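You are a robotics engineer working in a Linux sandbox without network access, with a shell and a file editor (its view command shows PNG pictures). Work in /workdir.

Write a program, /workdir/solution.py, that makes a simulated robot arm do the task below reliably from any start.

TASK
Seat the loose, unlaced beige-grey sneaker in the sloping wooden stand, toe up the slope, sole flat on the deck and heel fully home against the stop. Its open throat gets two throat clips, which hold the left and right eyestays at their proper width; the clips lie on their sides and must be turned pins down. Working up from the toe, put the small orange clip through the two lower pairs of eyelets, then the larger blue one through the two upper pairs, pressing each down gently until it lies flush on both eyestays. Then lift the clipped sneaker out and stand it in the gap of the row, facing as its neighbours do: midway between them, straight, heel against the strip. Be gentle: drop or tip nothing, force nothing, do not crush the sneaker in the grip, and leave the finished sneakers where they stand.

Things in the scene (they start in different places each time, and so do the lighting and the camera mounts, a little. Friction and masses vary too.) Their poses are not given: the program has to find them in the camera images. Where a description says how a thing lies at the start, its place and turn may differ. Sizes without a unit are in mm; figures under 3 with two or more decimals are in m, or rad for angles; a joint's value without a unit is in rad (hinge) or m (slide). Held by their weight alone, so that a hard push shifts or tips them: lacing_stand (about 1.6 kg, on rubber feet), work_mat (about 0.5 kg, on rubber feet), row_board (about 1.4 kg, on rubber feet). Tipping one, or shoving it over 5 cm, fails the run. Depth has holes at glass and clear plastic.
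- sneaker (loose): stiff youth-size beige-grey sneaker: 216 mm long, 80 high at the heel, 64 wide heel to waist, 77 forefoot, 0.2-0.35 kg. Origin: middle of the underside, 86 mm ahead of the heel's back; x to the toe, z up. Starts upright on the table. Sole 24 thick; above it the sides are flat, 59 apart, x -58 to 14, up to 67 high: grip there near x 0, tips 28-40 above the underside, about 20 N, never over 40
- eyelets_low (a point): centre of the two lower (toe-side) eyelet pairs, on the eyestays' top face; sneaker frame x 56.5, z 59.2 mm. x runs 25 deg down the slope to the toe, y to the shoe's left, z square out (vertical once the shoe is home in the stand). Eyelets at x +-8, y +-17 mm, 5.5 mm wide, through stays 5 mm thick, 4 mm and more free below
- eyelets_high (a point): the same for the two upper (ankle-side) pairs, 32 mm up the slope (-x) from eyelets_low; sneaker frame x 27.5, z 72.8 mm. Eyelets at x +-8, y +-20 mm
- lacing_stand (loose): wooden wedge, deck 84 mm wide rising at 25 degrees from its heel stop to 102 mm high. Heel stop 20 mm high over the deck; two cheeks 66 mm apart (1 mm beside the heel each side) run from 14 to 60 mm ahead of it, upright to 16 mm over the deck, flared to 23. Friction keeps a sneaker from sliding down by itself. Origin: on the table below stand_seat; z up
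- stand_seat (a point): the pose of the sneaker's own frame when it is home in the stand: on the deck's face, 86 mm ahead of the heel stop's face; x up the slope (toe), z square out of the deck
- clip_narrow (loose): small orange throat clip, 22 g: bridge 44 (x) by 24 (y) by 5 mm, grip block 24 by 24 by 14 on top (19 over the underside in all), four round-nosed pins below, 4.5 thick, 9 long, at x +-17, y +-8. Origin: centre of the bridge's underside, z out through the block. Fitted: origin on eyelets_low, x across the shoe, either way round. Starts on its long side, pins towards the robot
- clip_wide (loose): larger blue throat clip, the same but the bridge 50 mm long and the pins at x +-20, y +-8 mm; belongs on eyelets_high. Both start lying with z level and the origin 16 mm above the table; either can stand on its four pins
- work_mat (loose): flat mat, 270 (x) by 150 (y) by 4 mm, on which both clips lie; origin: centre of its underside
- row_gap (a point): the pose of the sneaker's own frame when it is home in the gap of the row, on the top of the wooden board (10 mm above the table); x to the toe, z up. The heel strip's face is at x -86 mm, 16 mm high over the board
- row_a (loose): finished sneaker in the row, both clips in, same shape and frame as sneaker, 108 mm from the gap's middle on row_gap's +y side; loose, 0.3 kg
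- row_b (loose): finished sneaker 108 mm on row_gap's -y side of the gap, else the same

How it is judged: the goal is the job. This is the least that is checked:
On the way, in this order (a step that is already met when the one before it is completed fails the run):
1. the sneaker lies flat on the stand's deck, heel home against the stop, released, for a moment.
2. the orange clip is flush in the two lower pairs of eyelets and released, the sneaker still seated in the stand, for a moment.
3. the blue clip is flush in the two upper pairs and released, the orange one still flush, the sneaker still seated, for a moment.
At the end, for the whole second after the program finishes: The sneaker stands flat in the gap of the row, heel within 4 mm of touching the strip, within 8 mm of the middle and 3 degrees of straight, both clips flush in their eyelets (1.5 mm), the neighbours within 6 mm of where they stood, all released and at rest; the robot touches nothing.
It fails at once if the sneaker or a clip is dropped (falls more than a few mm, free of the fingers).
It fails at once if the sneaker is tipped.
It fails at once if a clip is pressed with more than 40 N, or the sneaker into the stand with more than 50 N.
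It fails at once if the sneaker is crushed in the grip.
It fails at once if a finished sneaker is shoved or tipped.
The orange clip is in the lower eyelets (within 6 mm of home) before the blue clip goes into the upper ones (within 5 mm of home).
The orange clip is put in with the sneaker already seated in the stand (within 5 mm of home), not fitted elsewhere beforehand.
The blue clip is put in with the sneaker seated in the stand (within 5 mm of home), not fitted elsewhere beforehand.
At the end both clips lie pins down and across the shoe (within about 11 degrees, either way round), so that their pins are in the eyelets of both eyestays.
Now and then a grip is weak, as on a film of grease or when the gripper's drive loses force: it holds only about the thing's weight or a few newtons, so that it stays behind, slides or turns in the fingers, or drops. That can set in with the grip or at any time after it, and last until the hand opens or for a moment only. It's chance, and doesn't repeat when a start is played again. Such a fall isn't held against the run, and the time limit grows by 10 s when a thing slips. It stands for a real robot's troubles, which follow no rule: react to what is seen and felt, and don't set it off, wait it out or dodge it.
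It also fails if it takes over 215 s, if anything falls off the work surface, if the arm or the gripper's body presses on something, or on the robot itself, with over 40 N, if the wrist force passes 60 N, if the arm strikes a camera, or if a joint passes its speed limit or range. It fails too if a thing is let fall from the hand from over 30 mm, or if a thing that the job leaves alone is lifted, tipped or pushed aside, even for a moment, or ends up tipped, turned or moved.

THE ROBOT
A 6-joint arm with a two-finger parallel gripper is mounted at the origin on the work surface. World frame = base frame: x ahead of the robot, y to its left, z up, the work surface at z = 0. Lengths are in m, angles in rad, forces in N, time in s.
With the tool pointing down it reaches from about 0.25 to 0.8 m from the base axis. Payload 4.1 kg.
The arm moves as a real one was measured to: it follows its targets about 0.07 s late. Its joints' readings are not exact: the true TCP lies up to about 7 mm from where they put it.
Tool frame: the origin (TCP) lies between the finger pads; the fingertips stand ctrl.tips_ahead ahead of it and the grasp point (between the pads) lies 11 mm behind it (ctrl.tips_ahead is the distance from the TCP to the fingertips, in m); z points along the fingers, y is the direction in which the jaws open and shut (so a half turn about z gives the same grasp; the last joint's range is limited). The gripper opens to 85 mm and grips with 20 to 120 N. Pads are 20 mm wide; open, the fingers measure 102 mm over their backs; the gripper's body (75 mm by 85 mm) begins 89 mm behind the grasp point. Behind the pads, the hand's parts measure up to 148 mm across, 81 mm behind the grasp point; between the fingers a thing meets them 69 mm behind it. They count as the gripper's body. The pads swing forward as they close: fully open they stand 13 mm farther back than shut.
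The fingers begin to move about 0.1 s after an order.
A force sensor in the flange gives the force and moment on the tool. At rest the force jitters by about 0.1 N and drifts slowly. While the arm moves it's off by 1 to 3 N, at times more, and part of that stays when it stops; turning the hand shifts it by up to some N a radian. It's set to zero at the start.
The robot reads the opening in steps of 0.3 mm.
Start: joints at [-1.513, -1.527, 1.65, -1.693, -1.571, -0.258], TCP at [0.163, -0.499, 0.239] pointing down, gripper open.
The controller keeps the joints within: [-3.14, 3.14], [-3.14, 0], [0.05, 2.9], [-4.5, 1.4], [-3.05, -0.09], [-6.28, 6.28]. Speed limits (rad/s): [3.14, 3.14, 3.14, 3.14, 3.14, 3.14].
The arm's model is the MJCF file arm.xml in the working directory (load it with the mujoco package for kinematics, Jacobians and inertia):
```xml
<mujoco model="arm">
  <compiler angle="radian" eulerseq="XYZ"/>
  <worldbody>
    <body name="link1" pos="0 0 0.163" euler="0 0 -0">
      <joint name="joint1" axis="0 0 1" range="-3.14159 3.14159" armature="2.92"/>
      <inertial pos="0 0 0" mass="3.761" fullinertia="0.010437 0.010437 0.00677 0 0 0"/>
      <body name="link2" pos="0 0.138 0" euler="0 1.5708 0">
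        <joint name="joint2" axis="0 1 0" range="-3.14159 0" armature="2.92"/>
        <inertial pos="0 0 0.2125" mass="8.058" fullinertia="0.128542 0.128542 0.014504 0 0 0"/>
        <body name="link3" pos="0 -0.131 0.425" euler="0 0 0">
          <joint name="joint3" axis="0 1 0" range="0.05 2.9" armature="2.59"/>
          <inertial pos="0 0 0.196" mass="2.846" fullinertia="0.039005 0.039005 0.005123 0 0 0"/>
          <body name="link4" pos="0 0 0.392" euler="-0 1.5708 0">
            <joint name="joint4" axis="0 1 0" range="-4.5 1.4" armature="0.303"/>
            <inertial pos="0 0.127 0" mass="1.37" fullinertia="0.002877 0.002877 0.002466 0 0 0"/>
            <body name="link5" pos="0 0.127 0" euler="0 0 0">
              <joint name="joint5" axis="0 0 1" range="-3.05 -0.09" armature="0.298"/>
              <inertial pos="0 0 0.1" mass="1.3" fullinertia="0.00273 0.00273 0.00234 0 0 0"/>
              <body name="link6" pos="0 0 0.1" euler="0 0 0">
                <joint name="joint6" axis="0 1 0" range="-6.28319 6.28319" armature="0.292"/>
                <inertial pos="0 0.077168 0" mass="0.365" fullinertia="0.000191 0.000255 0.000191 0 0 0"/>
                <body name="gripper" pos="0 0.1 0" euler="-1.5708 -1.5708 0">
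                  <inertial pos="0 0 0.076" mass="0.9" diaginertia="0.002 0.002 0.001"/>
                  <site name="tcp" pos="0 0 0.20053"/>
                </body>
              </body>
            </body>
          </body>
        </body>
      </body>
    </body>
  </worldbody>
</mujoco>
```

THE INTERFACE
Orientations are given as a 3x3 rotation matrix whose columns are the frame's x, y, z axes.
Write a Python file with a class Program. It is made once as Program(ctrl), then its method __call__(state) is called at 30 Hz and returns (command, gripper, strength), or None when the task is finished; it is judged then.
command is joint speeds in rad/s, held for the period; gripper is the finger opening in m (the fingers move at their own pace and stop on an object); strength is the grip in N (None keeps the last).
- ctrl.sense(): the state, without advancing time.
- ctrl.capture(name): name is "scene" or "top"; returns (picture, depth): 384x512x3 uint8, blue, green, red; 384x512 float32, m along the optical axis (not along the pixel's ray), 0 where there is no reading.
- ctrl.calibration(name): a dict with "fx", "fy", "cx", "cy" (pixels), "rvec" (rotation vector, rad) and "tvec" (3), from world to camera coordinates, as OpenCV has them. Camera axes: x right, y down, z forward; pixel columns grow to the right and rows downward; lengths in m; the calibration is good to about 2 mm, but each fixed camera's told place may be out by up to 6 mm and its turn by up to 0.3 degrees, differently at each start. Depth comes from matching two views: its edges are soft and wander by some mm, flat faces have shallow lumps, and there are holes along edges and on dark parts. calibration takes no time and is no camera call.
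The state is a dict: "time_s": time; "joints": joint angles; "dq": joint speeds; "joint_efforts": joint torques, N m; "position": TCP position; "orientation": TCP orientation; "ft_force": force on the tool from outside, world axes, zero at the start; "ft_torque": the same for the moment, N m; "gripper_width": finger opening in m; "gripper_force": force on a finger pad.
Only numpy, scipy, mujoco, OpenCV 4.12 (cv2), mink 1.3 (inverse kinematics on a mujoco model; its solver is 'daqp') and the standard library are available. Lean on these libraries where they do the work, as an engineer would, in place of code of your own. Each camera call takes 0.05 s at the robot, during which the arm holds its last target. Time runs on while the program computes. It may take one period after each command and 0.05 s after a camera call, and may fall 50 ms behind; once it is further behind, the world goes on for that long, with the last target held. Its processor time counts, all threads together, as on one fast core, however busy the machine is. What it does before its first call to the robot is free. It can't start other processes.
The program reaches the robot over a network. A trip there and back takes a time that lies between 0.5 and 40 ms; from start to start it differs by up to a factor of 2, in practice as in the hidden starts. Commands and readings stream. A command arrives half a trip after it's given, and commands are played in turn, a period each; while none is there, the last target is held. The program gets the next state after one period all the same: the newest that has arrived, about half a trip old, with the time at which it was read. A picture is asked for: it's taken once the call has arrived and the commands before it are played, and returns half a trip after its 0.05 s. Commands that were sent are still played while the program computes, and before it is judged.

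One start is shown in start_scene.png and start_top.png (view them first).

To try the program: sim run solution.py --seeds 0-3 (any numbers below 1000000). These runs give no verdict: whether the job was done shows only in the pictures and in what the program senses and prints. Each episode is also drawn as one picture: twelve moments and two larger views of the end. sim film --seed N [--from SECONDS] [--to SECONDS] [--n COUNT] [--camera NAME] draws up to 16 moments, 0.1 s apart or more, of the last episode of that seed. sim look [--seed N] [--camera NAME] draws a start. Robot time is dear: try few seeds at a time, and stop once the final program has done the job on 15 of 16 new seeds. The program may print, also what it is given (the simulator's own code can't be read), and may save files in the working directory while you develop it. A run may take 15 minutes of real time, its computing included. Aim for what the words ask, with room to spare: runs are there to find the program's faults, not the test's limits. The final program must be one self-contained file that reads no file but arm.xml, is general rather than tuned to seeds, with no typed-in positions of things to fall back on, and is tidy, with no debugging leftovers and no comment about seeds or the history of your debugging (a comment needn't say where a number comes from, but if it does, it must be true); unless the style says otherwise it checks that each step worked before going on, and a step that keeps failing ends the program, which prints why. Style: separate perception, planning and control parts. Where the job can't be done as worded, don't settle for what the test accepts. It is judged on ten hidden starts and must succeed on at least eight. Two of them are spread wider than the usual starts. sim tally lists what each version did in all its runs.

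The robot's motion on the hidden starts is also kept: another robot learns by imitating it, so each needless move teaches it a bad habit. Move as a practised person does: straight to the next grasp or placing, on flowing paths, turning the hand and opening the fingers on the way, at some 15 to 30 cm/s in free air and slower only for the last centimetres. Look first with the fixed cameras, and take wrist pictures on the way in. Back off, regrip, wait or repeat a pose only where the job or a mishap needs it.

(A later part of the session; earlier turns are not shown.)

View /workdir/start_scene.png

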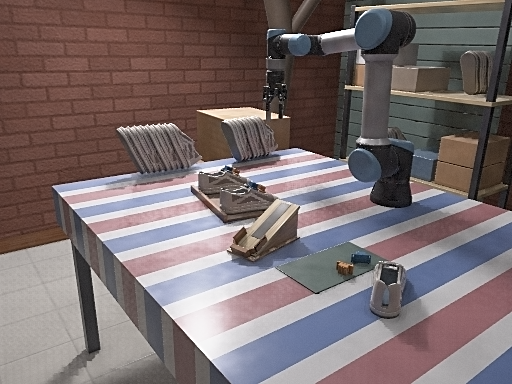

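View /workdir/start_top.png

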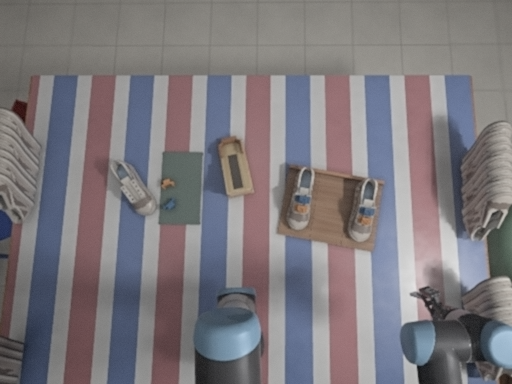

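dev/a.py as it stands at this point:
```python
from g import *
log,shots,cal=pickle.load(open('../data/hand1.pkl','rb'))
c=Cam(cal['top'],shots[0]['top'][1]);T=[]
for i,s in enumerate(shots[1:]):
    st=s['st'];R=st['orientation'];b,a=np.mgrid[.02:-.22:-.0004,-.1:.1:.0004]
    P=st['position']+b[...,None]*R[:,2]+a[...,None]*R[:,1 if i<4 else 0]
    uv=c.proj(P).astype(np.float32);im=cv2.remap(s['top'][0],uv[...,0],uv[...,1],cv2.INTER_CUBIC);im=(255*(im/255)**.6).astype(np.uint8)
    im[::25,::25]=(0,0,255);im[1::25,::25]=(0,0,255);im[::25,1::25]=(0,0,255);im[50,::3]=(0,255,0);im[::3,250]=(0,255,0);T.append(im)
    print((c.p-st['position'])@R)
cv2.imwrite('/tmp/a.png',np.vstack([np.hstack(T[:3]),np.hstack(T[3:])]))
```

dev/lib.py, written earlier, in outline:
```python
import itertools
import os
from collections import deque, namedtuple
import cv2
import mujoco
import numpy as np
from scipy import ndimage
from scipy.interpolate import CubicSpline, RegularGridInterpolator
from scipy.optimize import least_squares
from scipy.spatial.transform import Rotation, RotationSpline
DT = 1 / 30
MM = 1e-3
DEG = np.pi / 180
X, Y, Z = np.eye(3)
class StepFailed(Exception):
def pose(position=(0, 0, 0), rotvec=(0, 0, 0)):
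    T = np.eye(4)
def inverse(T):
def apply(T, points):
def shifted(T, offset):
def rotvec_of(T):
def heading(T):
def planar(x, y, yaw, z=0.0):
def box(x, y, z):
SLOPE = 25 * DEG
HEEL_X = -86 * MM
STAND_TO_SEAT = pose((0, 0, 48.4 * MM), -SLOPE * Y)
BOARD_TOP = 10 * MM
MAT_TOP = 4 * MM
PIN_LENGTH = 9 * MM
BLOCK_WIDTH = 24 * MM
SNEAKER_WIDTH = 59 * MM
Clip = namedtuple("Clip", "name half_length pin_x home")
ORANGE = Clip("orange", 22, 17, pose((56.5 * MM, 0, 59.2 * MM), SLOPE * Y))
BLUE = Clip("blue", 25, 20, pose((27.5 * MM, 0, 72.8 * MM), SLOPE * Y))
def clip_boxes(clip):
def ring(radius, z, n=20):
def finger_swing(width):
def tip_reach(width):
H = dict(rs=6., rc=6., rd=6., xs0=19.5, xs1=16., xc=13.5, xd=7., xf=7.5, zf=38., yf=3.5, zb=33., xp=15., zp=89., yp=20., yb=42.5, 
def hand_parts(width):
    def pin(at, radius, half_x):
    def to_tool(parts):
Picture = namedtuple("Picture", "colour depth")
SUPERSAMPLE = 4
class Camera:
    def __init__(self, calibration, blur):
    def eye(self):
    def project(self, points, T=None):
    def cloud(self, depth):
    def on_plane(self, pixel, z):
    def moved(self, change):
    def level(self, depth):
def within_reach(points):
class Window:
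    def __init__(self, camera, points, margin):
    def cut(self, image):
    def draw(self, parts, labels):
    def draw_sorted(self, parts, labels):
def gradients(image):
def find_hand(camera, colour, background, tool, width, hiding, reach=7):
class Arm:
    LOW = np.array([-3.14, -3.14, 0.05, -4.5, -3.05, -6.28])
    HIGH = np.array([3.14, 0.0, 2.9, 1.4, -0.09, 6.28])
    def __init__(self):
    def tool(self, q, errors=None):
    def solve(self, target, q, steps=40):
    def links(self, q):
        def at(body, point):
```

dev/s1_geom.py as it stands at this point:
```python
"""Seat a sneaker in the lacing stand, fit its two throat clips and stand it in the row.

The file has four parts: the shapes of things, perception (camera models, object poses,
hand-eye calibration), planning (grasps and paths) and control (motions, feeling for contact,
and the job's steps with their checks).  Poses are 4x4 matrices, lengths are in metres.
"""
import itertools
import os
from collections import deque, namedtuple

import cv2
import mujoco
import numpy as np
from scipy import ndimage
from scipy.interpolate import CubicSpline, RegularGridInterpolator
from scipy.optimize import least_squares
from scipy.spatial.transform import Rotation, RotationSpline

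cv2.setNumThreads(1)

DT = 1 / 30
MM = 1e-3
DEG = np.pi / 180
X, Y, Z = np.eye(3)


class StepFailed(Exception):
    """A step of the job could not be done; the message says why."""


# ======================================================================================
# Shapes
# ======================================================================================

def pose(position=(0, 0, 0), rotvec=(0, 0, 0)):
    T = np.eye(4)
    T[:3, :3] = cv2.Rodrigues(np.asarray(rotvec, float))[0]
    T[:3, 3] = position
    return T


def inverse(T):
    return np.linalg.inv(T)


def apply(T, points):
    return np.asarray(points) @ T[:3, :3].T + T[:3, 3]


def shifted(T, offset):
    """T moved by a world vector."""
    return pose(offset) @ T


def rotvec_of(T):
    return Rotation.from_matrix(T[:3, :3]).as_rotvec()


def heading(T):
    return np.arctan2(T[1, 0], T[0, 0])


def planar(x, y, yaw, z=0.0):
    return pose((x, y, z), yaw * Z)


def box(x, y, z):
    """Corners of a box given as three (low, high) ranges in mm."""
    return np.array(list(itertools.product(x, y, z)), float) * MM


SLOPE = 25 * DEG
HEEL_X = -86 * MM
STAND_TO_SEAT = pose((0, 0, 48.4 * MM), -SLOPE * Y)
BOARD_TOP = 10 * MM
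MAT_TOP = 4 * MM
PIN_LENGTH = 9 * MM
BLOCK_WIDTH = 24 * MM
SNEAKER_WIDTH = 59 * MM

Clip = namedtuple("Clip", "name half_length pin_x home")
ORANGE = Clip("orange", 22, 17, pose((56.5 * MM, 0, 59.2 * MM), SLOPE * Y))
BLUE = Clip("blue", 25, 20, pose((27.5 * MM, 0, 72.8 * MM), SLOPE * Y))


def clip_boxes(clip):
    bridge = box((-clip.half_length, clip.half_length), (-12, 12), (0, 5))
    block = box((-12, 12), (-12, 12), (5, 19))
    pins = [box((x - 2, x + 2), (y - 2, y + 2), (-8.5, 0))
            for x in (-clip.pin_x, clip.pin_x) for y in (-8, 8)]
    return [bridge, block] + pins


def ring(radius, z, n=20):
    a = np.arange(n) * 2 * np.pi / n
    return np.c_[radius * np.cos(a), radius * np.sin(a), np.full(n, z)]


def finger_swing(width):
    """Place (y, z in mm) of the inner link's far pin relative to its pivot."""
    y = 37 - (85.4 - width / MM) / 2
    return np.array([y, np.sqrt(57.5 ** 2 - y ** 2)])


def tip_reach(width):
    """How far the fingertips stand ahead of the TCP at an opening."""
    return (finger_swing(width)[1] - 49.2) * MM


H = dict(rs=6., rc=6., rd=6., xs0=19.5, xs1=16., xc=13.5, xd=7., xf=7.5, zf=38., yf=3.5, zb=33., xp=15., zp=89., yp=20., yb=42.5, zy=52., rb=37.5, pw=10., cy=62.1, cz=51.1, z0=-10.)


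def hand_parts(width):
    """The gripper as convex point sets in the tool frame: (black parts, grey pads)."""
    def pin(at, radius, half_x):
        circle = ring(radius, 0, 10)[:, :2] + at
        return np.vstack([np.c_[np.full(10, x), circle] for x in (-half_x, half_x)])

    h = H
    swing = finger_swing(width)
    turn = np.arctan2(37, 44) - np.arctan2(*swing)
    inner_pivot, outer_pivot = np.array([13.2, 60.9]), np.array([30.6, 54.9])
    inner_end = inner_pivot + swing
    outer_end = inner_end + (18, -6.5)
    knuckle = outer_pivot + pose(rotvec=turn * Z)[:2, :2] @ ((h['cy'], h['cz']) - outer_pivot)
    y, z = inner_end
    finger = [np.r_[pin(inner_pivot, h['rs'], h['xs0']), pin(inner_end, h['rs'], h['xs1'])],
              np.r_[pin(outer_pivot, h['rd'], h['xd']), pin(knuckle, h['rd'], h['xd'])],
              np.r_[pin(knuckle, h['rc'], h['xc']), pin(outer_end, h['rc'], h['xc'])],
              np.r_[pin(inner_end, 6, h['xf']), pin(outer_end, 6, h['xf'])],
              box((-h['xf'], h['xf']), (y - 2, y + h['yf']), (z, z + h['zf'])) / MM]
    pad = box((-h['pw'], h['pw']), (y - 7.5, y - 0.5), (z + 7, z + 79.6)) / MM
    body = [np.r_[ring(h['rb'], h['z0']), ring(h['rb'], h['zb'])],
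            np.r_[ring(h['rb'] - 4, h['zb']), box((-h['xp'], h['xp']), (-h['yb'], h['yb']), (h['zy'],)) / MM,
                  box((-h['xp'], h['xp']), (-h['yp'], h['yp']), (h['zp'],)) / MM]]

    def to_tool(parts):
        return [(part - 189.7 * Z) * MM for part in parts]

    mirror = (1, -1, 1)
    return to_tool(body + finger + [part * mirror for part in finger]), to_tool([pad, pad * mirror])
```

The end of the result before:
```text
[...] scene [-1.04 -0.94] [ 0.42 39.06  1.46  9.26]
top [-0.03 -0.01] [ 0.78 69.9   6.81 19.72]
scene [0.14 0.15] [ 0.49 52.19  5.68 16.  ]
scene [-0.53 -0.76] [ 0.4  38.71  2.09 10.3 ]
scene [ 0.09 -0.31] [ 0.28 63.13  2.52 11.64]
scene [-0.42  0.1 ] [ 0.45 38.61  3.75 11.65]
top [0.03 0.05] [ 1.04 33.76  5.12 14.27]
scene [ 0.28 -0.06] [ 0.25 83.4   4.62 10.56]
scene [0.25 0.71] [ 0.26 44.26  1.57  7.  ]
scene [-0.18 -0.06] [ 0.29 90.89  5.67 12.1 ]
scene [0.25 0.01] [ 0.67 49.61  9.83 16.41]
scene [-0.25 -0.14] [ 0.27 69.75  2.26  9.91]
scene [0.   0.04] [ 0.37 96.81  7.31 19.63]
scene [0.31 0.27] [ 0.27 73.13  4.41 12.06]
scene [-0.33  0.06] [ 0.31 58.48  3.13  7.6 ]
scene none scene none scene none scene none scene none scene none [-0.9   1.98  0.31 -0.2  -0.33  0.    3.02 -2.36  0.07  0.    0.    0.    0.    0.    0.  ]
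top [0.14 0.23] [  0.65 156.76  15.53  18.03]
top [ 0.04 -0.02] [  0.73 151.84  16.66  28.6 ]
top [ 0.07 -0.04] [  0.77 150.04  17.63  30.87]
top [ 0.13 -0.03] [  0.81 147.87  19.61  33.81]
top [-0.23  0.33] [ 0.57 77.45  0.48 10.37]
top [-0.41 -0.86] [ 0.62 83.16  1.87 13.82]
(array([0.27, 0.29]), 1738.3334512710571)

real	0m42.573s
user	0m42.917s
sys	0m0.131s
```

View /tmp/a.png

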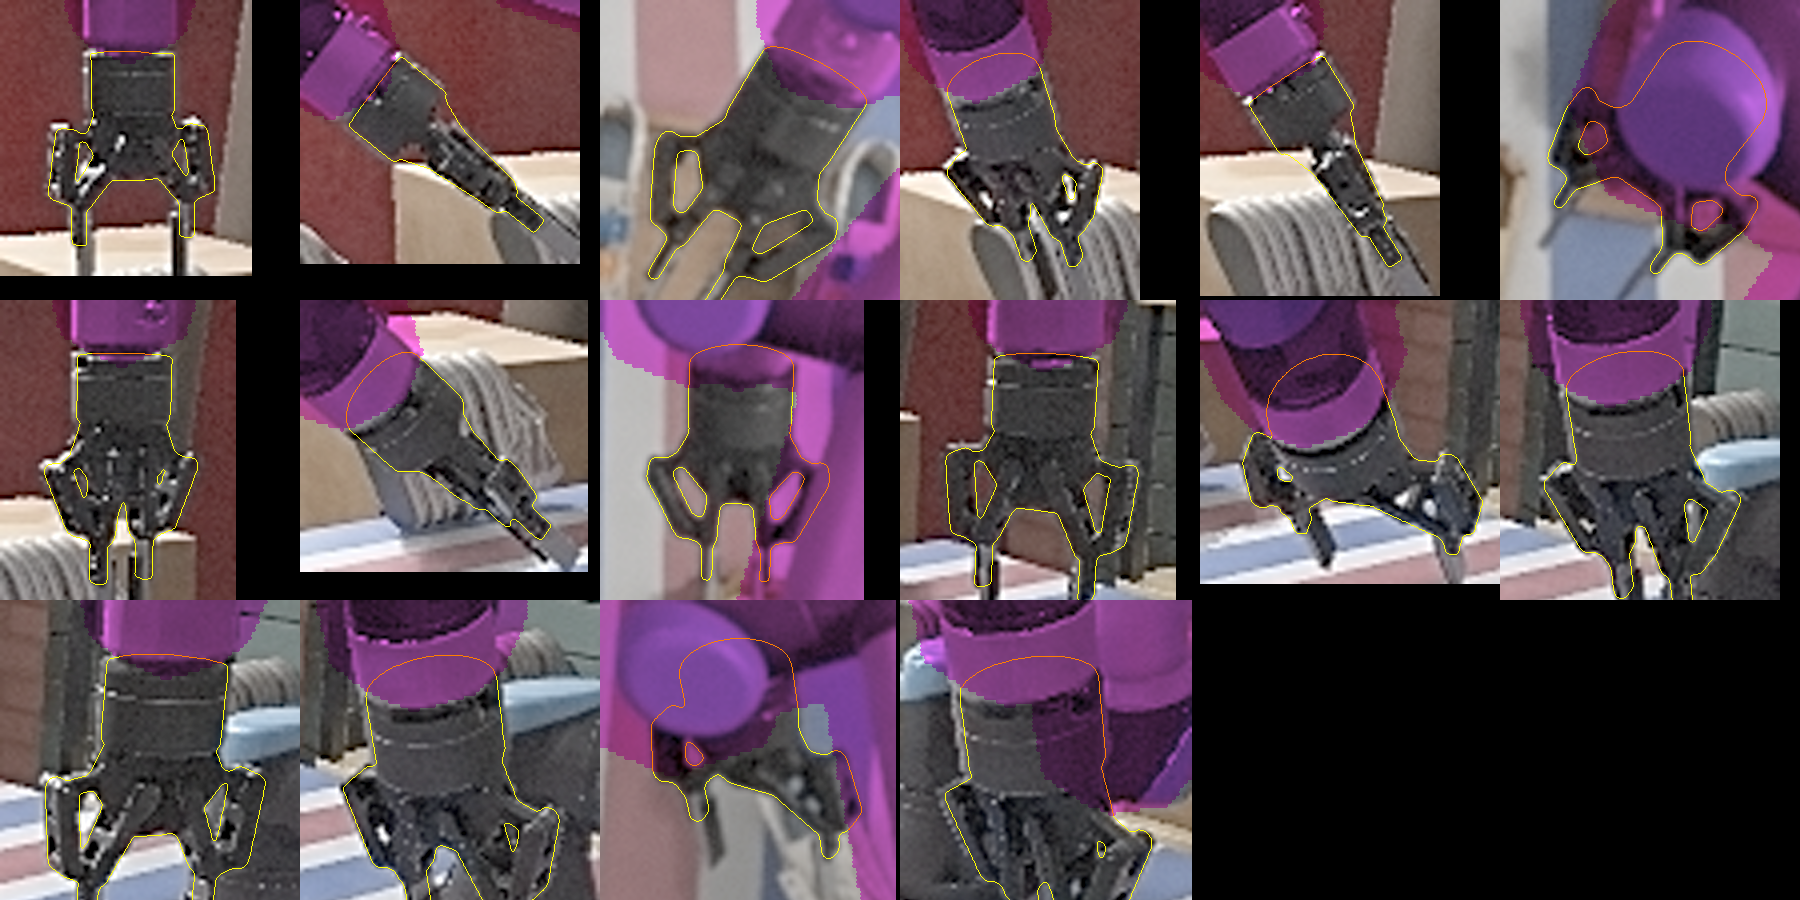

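```bash
cd /workdir/dev; python - <<'E'
s=open('s1_geom.py').read()
a=s.index("H = dict(")
s=s[:a]+'''def hand_parts(width):
    """The gripper as convex point sets in the tool frame: (black parts, grey pads)."""
    def pin(at, radius, half_x):
        circle = ring(radius, 0, 10)[:, :2] + at
        return np.vstack([np.c_[np.full(10, x), circle] for x in (-half_x, half_x)]) * MM

    swing = finger_swing(width)
    turn = np.arctan2(37, 44) - np.arctan2(*swing)
    inner_pivot, outer_pivot = np.array([13.2, -128.8]), np.array([30.6, -134.8])
    inner_end = inner_pivot + swing
    outer_end = inner_end + (18, -6.5)
    knuckle = outer_pivot + pose(rotvec=turn * Z)[:2, :2] @ (30.5, -2.5)
    y, z = inner_end
    finger = [np.r_[pin(inner_pivot, 5, 18.5), pin(inner_end, 5, 12)],
              np.r_[pin(outer_pivot, 3.5, 6.5), pin(knuckle, 3.5, 6.5)],
              np.r_[pin(knuckle, 6, 11), pin(outer_end, 6, 11)],
              np.r_[pin(inner_end, 6, 6.5), pin(outer_end, 6, 6.5)],
              box((-6.5, 6.5), (y - 2, y + 5), (z, z + 35))]
    pad = box((-10, 10), (y - 7.5, y - 0.5), (z + 7, z + 79.6))
    shoulders = box((-8, 8), (-41.5, 41.5), (-132,))
    body = [np.r_[ring(35.5, -200), ring(35.5, -155)] * MM,
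            np.r_[ring(31, -155) * MM, shoulders],
            np.r_[shoulders, box((-8, 8), (-17, 17), (-100,))]]
    mirror = (1, -1, 1)
    return body + finger + [part * mirror for part in finger], [pad, pad * mirror]


def rectangle(x, y, z):
    """The four edges of a level rectangle given in mm."""
    corners = box(x, y, (z,))[[0, 1, 3, 2]]
    return [(corners[i], corners[(i + 1) % 4]) for i in range(4)]


G = dict(t0=-22., t1=116., tw=15., d1=127., dw=42., b0=-92., b1=148., bw=165.)


def stand_edges():
    """Edges of the deck and of its dark tape, in the stand's frame."""
    edges = rectangle((G['t0'], G['t1']), (-G['tw'], G['tw']), 0) + rectangle((-15, G['d1']), (-G['dw'], G['dw']), 0)[1:]
    return [tuple(apply(STAND_TO_SEAT, edge)) for edge in edges]


def board_edges():
    """The board's front and side edges in the frame of the row's gap."""
    return rectangle((-70, G['b1']), (-G['bw'], G['bw']), 0)[1:]


def height_model(xs, ys, heights):
    """Height over (x, |y|) from a table in mm."""
    table = RegularGridInterpolator((np.array(xs) * MM, np.array(ys) * MM), np.array(heights) * MM,
                                    bounds_error=False, fill_value=0.0)
    return lambda points: table(np.c_[points[:, 0], abs(points[:, 1])])


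# The sneaker and the stand as the depth camera sees them from above.
SNEAKER_HEIGHT = height_model(
    [-94, -82, -68, -28, -16, -2, 22, 46, 70, 102, 122, 136], [0, 12, 23, 29, 34, 42],
    [[0, 0, 0, 0, 0, 0], [45, 45, 5, 0, 0, 0], [31, 36, 52, 30, 5, 0], [31, 33, 53, 40, 8, 0],
     [40, 48, 54, 36, 6, 0], [73, 68, 58, 28, 4, 0], [67, 71, 66, 26, 4, 0], [56, 58, 56, 30, 8, 0],
     [46, 48, 45, 33, 16, 0], [39, 37, 31, 21, 8, 0], [28, 24, 10, 2, 0, 0], [0, 0, 0, 0, 0, 0]])
STAND_HEIGHT = height_model(
    [-102, -88, -74, -40, -24, 112, 122], [0, 28, 37, 41, 49],
    [[0, 0, 0, 0, 0], [26, 24, 8, 0, 0], [17, 24, 30, 22, 0], [31, 33, 43, 36, 0],
     [38, 38, 39, 30, 0], [99, 99, 92, 60, 0], [0, 0, 0, 0, 0]])
'''
open('s1_geom.py','w').write(s)
E
cat > s2b_obj.py <<'E'


def planar_change(T, change):
    """T shifted by (x, y) and turned about the vertical through its own origin."""
    moved = pose(rotvec=change[2] * Z) @ T
    moved[:3, 3] = T[:3, 3] + (change[0], change[1], 0)
    return moved


def fit_heights(points, model, z, guess=None):
    """Planar pose at which a height model fits depth points best, and its mean error."""
    def errors(x):
        return (model((points - (x[0], x[1], 0)) @ pose(rotvec=x[2] * Z)[:3, :3]) + z - points[:, 2]) / 0.005

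    raised = points[points[:, 2] > z + 0.015, :2]
    middle = raised.mean(0)
    axis = np.linalg.svd(raised - middle, full_matrices=False)[2][0]
    offset = 0.022 if model is SNEAKER_HEIGHT else 0.03
    starts = [np.r_[middle - offset * a, np.arctan2(a[1], a[0])] for a in (axis, -axis)]
    start = min(starts, key=lambda x: abs(errors(x)).mean())
    x = least_squares(errors, start, loss="soft_l1", x_scale=(1, 1, 10), max_nfev=8).x
    return planar(*x, z), abs(errors(x)).mean() * 0.005


def raised_things(camera, depth):
    """Depth points of each thing of about a sneaker's size, with a rim of its surroundings."""
    cloud = camera.cloud(depth)
    valid = (depth > 0) & within_reach(cloud)
    mask = np.uint8(valid & (cloud[..., 2] > 0.03) & (cloud[..., 2] < 0.14))
    mask = cv2.morphologyEx(mask, cv2.MORPH_CLOSE, np.ones((3, 3)))
    mask = ndimage.binary_fill_holes(mask)
    mask = cv2.morphologyEx(np.uint8(mask), cv2.MORPH_OPEN, np.ones((5, 5)))
    count, labels, stats, _ = cv2.connectedComponentsWithStats(mask, connectivity=4)
    things = []
    for i in range(1, count):
        if 500 < stats[i, cv2.CC_STAT_AREA] < 2600:
            rim = cv2.dilate(np.uint8(labels == i), np.ones((7, 7))) > 0
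            things.append(cloud[rim & valid & ((labels == i) | (labels == 0)) & (cloud[..., 2] < 0.14)][::2])
    return things


def fit_edges(camera, colour, T, edges, reaches=(3.0, 1.5), free=(1, 1, 1)):
    """Refine a planar pose so that straight edges of a model lie on edges in the picture."""
    image = np.float32(colour)
    for reach in reaches:
        offsets = np.arange(-reach - 0.75, reach + 0.76, 0.25)
        anchors, normals, targets = [], [], []
        for a, b in edges:
            ends = camera.project(apply(T, [a, b]))
            length = np.linalg.norm(ends[1] - ends[0])
            normal = (ends[1] - ends[0])[::-1] * (1, -1) / length
            cuts = np.linspace(2 / length, 1 - 2 / length, int(length / 8) + 2)
            for start, stop in zip(cuts, cuts[1:]):
                piece = a + np.linspace(start, stop, 7)[:, None] * (b - a)
                pixels = camera.project(apply(T, piece))
                grid = np.float32(pixels[:, None] + offsets[:, None] * normal)
                profile = cv2.remap(image, grid[..., 0], grid[..., 1], cv2.INTER_CUBIC).mean(0)
                strength = np.linalg.norm(profile[4:] - profile[:-4], axis=1)
                i = 1 + np.argmax(strength[1:-1] * (1 - 0.3 * (offsets[3:-3] / reach) ** 2))
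                before, peak, after = strength[i - 1:i + 2]
                if peak > max(before, after, 6):
                    fine = 0.25 * (after - before) / (2 * (2 * peak - before - after))
                    anchors.append(piece[3])
                    normals.append(normal)
                    targets.append(pixels[3] + (offsets[i + 2] + fine) * normal)
        if len(anchors) < 8:
            return T, np.inf

        def errors(change):
            return ((camera.project(apply(planar_change(T, change), anchors)) - targets) * normals).sum(1)

        fit = least_squares(errors, np.zeros(3), loss="cauchy", f_scale=0.4, x_scale=(1, 1, 10))
        T = planar_change(T, fit.x)
    fit_edges.dbg = (anchors, normals, fit.fun)
    return T, np.median(abs(fit.fun))


BOX_FACES = [(0, -1, [0, 1, 2, 3]), (0, 1, [4, 5, 6, 7]), (1, -1, [0, 1, 4, 5]),
             (1, 1, [2, 3, 6, 7]), (2, -1, [0, 2, 4, 6]), (2, 1, [1, 3, 5, 7])]


def clip_faces(camera, clip, T):
    """The faces of a clip that look at the camera, far to near, labelled 1 to 3 by their axis."""
    eye = apply(inverse(T), camera.eye)
    bridge, block, *pins = clip_boxes(clip)
    faces = []
    for corners in pins + [bridge, block] if eye[2] > 0 else [block, bridge] + pins:
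        corners = apply(T, corners)
        faces += [(corners[index], axis + 1) for axis, side, index in BOX_FACES if side * eye[axis] > 0]
    return faces


def tint(colour, clip):
    """How much of the clip's own hue each pixel shows; near zero or less on the mat and in shadow."""
    b, g, r = np.moveaxis(np.float32(colour), -1, 0)
    if clip is ORANGE:
        return np.minimum(r - g, 1.5 * (g - b)) - 0.08 * r
    return np.minimum(b - g, 1.5 * (g - r)) - 0.06 * b


class ClipView:
    """Compares a clip drawn at some pose with one picture of it lying on a plain or known ground."""

    def __init__(self, camera, colour, clip, T, hiding=()):
        self.camera, self.clip = camera, clip
        self.window = Window(camera, apply(T, np.vstack(clip_boxes(clip))), 5)
        patch = np.float32(self.window.cut(colour))
        hidden = self.window.draw([(p, 1) for p in hiding], [1])[..., 0] > 0.05
        other = tint(patch, BLUE if clip is ORANGE else ORANGE) > 3
        near = cv2.dilate(np.uint8(tint(patch, clip) > 3), np.ones((5, 5))) > 0
        self.used = ~hidden & ~(cv2.dilate(np.uint8(other), np.ones((3, 3))) > 0)
        around = patch[self.used & ~near]
        ground = np.median(around, axis=0) if len(around) else np.ones(3)
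        # Colour across the ground's own, so that shadows on the ground do not show.
        across = np.linalg.svd(ground[None])[2][1:]
        self.values = (patch @ across.T)[self.used]

    def errors(self, T):
        faces = self.window.draw(clip_faces(self.camera, self.clip, T), [1, 2, 3])[self.used]
        whole = faces.sum(1, keepdims=True)
        basis = np.c_[whole, faces]
        ridge = np.diag([1e-3, 0.5, 0.5, 0.5])
        colours = np.linalg.solve(basis.T @ basis + ridge, basis.T @ self.values)
        return (basis @ colours - self.values).ravel()


def refine(errors, steps, rounds=6, scale=6.0):
    """Robust Gauss-Newton with coarse differences, for errors that come from drawn pictures."""
    def cost(e):
        return np.log1p((e / scale) ** 2).sum()

    x = np.zeros(len(steps))
    e = errors(x)
    for _ in range(rounds):
        J = np.array([(errors(x + d) - errors(x - d)) / 2 for d in np.diag(steps)]).T
        JW = J.T / (1 + (e / scale) ** 2)
        move = -np.clip(np.linalg.solve(JW @ J + 1e-3 * np.eye(len(x)), JW @ e), -3, 3)
        trials = [(errors(x + k * move * steps), k) for k in (1.0, 2.0)]
        best, k = min(trials, key=lambda trial: cost(trial[0]))
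        if cost(best) >= cost(e):
            break
        x, e = x + k * move * steps, best
        if abs(k * move).max() < 0.1:
            break
    return x, cost(e)


def on_side(x, y, yaw, floor):
    """A clip on its long side, its block pointing along yaw."""
    return planar(x, y, yaw, floor + 12 * MM) @ pose(rotvec=90 * DEG * Z) @ pose(rotvec=90 * DEG * X)


def find_blob(camera, picture, clip, allowed):
    """Centre pixel of the strongest patch of a clip's hue, or None."""
    strength = cv2.GaussianBlur(np.maximum(tint(picture.colour, clip), 0), (0, 0), 1.5) * allowed
    _, peak, _, (u, v) = cv2.minMaxLoc(np.float32(strength))
    if peak < 4:
        return None
    labels, _ = ndimage.label(strength > 0.35 * peak)
    return np.array(ndimage.center_of_mass(labels == labels[v, u]))[::-1]
E
cat s1_geom.py s2_cam.py s2b_obj.py s3_arm.py > lib.py; cat > ofit.py <<'E'
from lib import *
import pickle,time
np.set_printoptions(precision=2,suppress=True,linewidth=200)
def prep(k):
    d=pickle.load(open(f'../data/cap{k}.pkl','rb'));cams={};pics={}
    for n,b in(('scene',.5),('top',.8)):
        D=np.array([x[1] for x in d[n][:2]]);D=D.sum(0)/np.maximum((D>0).sum(0),1)
        pics[n]=Picture(np.mean([x[0] for x in d[n][:2]],0),D);cams[n]=Camera(d[n+'_cal'],b);cams[n].level(D)
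    return cams,pics
def rel(A,B):
    D=inverse(A)@B;return np.r_[D[:2,3]*1000,heading(D)/DEG]
if __name__=='__main__':
  E={'stand':[],'board':[]};out=[]
  for k in range(40):
    t=time.time();cams,pics=prep(k);top=cams['top'];sc=cams['scene']
    th=sorted(raised_things(top,pics['top'].depth),key=lambda p:-p[:,1].mean())
    fs=[fit_heights(p,m,z) for p,m,z in zip(th,(SNEAKER_HEIGHT,STAND_HEIGHT,SNEAKER_HEIGHT,SNEAKER_HEIGHT),(0,0,.01,.01))]
    S,e1=fit_edges(top,pics['top'].colour,fs[1][0],stand_edges());E['stand'].append(fit_edges.dbg)
    S2,e2=fit_edges(sc,pics['scene'].colour,S,stand_edges(),(4,2,1.5))
    a,b=fs[2][0],fs[3][0];dd=a[:3,3]-b[:3,3];B0=planar(*(a[:2,3]+b[:2,3])/2,np.arctan2(dd[1],dd[0])+np.pi/2,.01)
    B,e3=fit_edges(top,pics['top'].colour,B0,board_edges());E['board'].append(fit_edges.dbg)
    print(k,len(th),np.array([f[1] for f in fs])*1e3,rel(fs[1][0],S),rel(S,S2),np.array([e1,e2,e3]),rel(B,a),rel(B,b),round(time.time()-t,2))
    out.append(np.r_[rel(fs[1][0],S),rel(S,S2),rel(B,a),rel(B,b)])
  print(np.median(out,0),np.std(out,0))
  for n,ed in(('stand',stand_edges()),('board',board_edges())):
    for a,b in ed:
        r=[f for A,N,F in E[n] for p,f in zip(A,F) if np.linalg.norm(np.cross(p-a,b-a))<1e-7]
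        print(n,a*1000,b*1000,len(r),np.percentile(r,[16,50,84]))
E
python ofit.py
```

```text
0 4 [7.07 4.75 7.39 9.33] [-4.98 -1.37 -0.27] [-5.48 -3.89 -0.51] [0.07 0.08 0.09] [  -7.56 -110.21   -1.24] [ -7.49 104.49  -2.53] 0.09
1 4 [5.73 4.13 8.29 9.82] [ 0.16 -2.77 -1.36] [-22.72  -3.82  -0.04] [0.18 0.08 0.08] [  -6.44 -109.39   -2.64] [ -6.72 106.18  -1.94] 0.09
2 4 [7.92 4.8  7.08 8.63] [2.11 1.63 0.25] [-1.49 -2.04 -0.72] [0.15 0.16 0.1 ] [  -6.71 -110.37   -0.3 ] [ -7.51 104.77  -2.47] 0.08
3 4 [7.99 4.46 8.95 9.75] [-0.13 -3.52 -0.7 ] [7.15 7.85 0.16] [0.12 0.14 0.07] [  -5.86 -111.65   -0.7 ] [ -6.72 104.53  -0.1 ] 0.07
4 4 [ 7.97  3.09  7.96 10.25] [ 2.26 -1.4   0.69] [ 0.97 -1.75 -1.18] [0.13 0.14 0.13] [  -6.4  -103.61   -2.26] [ -4.69 112.3   -2.5 ] 0.09
5 4 [6.82 6.09 7.76 8.89] [2.32 1.09 0.27] [-4.19  4.73 -1.36] [0.37 0.32 0.28] [   3.59 -101.75    2.86] [-10.93 115.1    2.2 ] 0.08
6 4 [6.29 3.91 7.85 9.65] [ 2.43 -1.24  1.95] [-4.51 -2.63 -1.58] [0.28 0.18 0.06] [  -6.33 -108.69   -2.42] [ -5.25 107.04  -2.96] 0.08
7 4 [7.2  6.05 7.85 9.42] [ 2.8  -5.08  1.4 ] [-3.84 12.06 -1.06] [0.07 0.16 0.06] [  -6.28 -109.72   -1.9 ] [ -4.73 105.45  -3.25] 0.08
8 4 [7.63 6.   6.89 8.96] [ 4.81 -1.9   1.75] [-2.22  1.66 -1.3 ] [0.1  0.12 0.05] [  -8.95 -101.21   -0.67] [ -7.31 112.99  -1.13] 0.08
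9 4 [7.32 4.75 8.4  9.68] [-4.92 -0.37  1.18] [ 0.46 -4.97 -1.54] [0.16 0.19 0.35] [   8.5  -114.2     1.79] [-6.23 99.11  2.07] 0.08
10 4 [7.75 3.61 9.11 9.74] [ 4.11 -0.35  0.98] [-12.09   3.23  -1.55] [0.16 0.13 0.17] [  -6.09 -108.79   -3.02] [ -7.59 108.12  -2.32] 0.08
11 4 [9.29 4.93 8.83 9.04] [3.22 0.47 0.99] [ 3.22 -4.47 -0.63] [0.23 0.11 0.06] [  -6.99 -111.57   -1.83] [ -8.89 105.84  -2.12] 0.09
12 4 [ 6.94  6.33  8.46 10.36] [ 1.51 -1.56 -0.1 ] [ 5.17 10.01 -0.85] [0.27 0.08 0.22] [   3.01 -104.11   -1.38] [ -1.63 113.    -2.3 ] 0.09
13 4 [7.48 5.13 7.92 9.53] [1.91 0.25 0.27] [ 6.41 -2.1  -1.06] [0.1  0.21 0.13] [  -5.51 -110.33   -1.89] [ -8.01 104.81  -1.39] 0.09
14 4 [8.01 4.68 6.99 9.58] [4.18 0.99 1.59] [-7.27 -0.17 -0.53] [0.34 0.09 0.12] [  -9.67 -111.77   -0.03] [ -9.3  104.35  -2.38] 0.09
15 4 [7.99 4.94 7.77 8.47] [1.66 1.9  0.3 ] [ 7.03  4.08 -0.4 ] [0.26 0.16 0.16] [  -7.3  -112.11   -1.47] [ -7.84 106.5   -2.35] 0.08
16 4 [9.05 6.33 7.4  9.34] [ 3.49 -1.15  0.22] [-11.11  -1.05  -0.22] [0.14 0.09 0.06] [  -7.27 -109.86   -0.36] [ -8.19 104.81  -1.82] 0.09
17 4 [8.35 5.9  7.21 8.06] [-3.26 -0.84  1.48] [-4.33 -5.37 -2.01] [0.13 0.27 0.07] [ -10.17 -101.07   -0.5 ] [ -4.57 114.58  -1.92] 0.1
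18 4 [8.1  5.79 8.85 9.69] [3.62 0.01 1.1 ] [-7.86  2.93 -0.92] [0.08 0.23 0.11] [  -7.09 -112.14   -1.44] [ -6.37 104.37  -1.34] 0.09
19 4 [8.54 5.14 8.26 9.72] [-4.55 -1.43  2.24] [ 3.77  2.6  -1.31] [0.1  0.21 0.1 ] [  -6.88 -103.36   -1.49] [ -6.47 112.39  -1.41] 0.08
20 4 [8.41 4.83 8.6  9.41] [ 4.89 -1.96  0.14] [ 4.15  9.72 -0.76] [0.14 0.24 0.34] [ -12.   -101.3    -5.35] [ -4.01 112.72  -4.  ] 0.09
21 4 [6.98 4.66 8.42 8.84] [-4.59 -2.17  1.31] [ 2.73 -3.71 -1.56] [0.16 0.24 0.1 ] [  -6.13 -102.14   -0.43] [ -4.03 111.36  -1.33] 0.08
22 4 [7.9  4.85 8.35 9.61] [-4.7  -4.65  1.41] [ 0.9  -7.34 -1.23] [0.14 0.14 0.05] [  -8.72 -111.83   -2.34] [ -7.36 103.87  -3.44] 0.08
23 4 [8.58 5.86 8.08 9.12] [ 2.3   1.29 -0.55] [-10.81 -13.4   -0.19] [0.22 0.18 0.09] [  -7.66 -102.34   -0.23] [ -7.26 114.97  -0.29] 0.08
24 4 [ 6.92  5.43  8.07 10.51] [ 2.9  -0.22 -0.49] [-6.54  0.77 -0.4 ] [0.24 0.17 0.19] [ -7.31 -97.95  -3.16] [ -1.77 117.69  -4.47] 0.08
25 4 [7.82 4.35 8.56 8.65] [ 0.99 -2.04  0.09] [-7.31  0.68 -0.15] [0.28 0.2  0.07] [  -6.71 -112.39    0.04] [ -6.8  106.09  -1.8 ] 0.08
26 4 [6.3  6.05 7.4  8.96] [ 4.59 -0.77  1.93] [ 0.96  3.85 -0.94] [0.24 0.18 0.15] [  -6.4  -115.75   -0.31] [-7.65 99.36 -2.72] 0.08
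27 4 [6.95 4.69 6.31 8.71] [-5.38  1.04  0.45] [11.65  4.43 -1.48] [0.3  0.16 0.08] [ -10.27 -101.52   -0.73] [ -5.41 114.03  -2.02] 0.08
28 4 [ 7.14  4.48  8.54 11.04] [ 3.4  -3.27  0.91] [-2.74  1.83 -0.82] [0.16 0.15 0.16] [  -5.29 -106.61   -1.26] [ -6.5  108.3   -1.96] 0.08
29 4 [9.17 6.11 8.07 8.62] [-3.91 -1.86  2.35] [-9.1  -1.84 -1.78] [0.16 0.18 0.15] [  -7.05 -111.21   -0.6 ] [ -7.68 104.88  -1.71] 0.08
30 4 [7.23 4.53 7.68 9.36] [ 3.5  -1.65  0.32] [-6.56 -7.02 -1.48] [0.27 0.19 0.1 ] [  -8.32 -103.58   -1.81] [ -7.53 112.68  -3.01] 0.08
31 4 [10.59  3.86  8.4   8.79] [-0.61 -2.8   0.07] [-18.98  -4.1   -0.18] [0.15 0.13 0.16] [  -6.63 -102.48   -0.97] [ -6.98 113.4   -1.83] 0.08
32 4 [7.41 4.99 8.03 9.5 ] [ 3.92 -2.68 -0.35] [-0.22 -0.76 -0.41] [0.13 0.11 0.35] [   3.98 -109.61    1.07] [ -6.53 106.43  -0.42] 0.09
33 4 [7.19 6.39 7.39 8.76] [-4.52 -1.8   1.73] [ 1.7  -2.1  -1.34] [0.28 0.19 0.09] [  -6.79 -111.39   -0.3 ] [ -5.78 104.03  -1.3 ] 0.08
34 4 [6.73 4.65 7.05 9.09] [ 4.86 -1.2  -0.19] [-11.54   1.73  -0.68] [0.09 0.1  0.14] [ -10.47 -103.07   -4.87] [  0.22 111.43  -4.2 ] 0.08
35 4 [5.38 4.4  7.94 9.44] [ 2.37 -0.75 -0.34] [-1.25  6.36 -1.76] [0.17 0.19 0.13] [   5.49 -113.35    2.61] [-10.27 102.79   2.21] 0.08
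36 4 [6.9  4.49 8.91 9.99] [ 4.25 -1.74  0.26] [ -8.17 -13.09  -1.68] [0.18 0.11 0.12] [  -6.04 -103.33   -1.7 ] [ -5.98 111.95  -4.  ] 0.09
37 4 [6.77 5.9  8.48 9.87] [5.18 0.54 0.79] [ 2.74 -6.38 -0.84] [0.19 0.28 0.21] [  -6.74 -101.85   -1.85] [ -6.12 113.56  -2.54] 0.08
38 4 [8.33 4.94 7.59 9.43] [-5.04 -2.17  0.26] [-2.89 -3.3  -0.78] [0.12 0.32  inf] [   0.   -107.89    0.22] [  0.   107.89  -2.95] 0.07
39 4 [ 6.8   3.77  8.35 10.07] [-0.1  -1.53 -0.37] [-9.05 -5.59 -0.6 ] [0.08 0.16 0.26] [-10.77 -99.66  -3.51] [ -3.32 118.37  -5.76] 0.08
[   2.28   -1.38    0.31   -2.81   -1.4    -0.88   -6.72 -108.74   -1.25   -6.62  107.46   -2.07] [3.48 1.58 0.88 7.06 5.56 0.55 4.52 4.75 1.64 2.39 4.8  1.62]
stand [-19.94 -15.    39.1 ] [-19.94  15.    39.1 ] 28 [-0.7   0.02  0.11]
stand [-19.94  15.    39.1 ] [105.13  15.    97.42] 153 [-0.41 -0.26 -0.09]
stand [105.13  15.    97.42] [105.13 -15.    97.42] 52 [-0.06  0.06  0.2 ]
stand [105.13 -15.    97.42] [-19.94 -15.    39.1 ] 157 [-0.41 -0.27 -0.1 ]
stand [-13.59  42.    42.06] [115.1   42.   102.07] 111 [-0.66 -0.26  0.04]
stand [115.1   42.   102.07] [115.1  -42.   102.07] 101 [-0.18 -0.03  0.07]
stand [115.1  -42.   102.07] [-13.59 -42.    42.06] 172 [-0.18 -0.08  0.06]
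board [-70. 165.   0.] [148. 165.   0.] 162 [-0.17 -0.    0.23]
board [148. 165.   0.] [ 148. -165.    0.] 250 [-0.17 -0.01  0.18]
board [ 148. -165.    0.] [ -70. -165.    0.] 121 [-0.22 -0.01  0.28]
```

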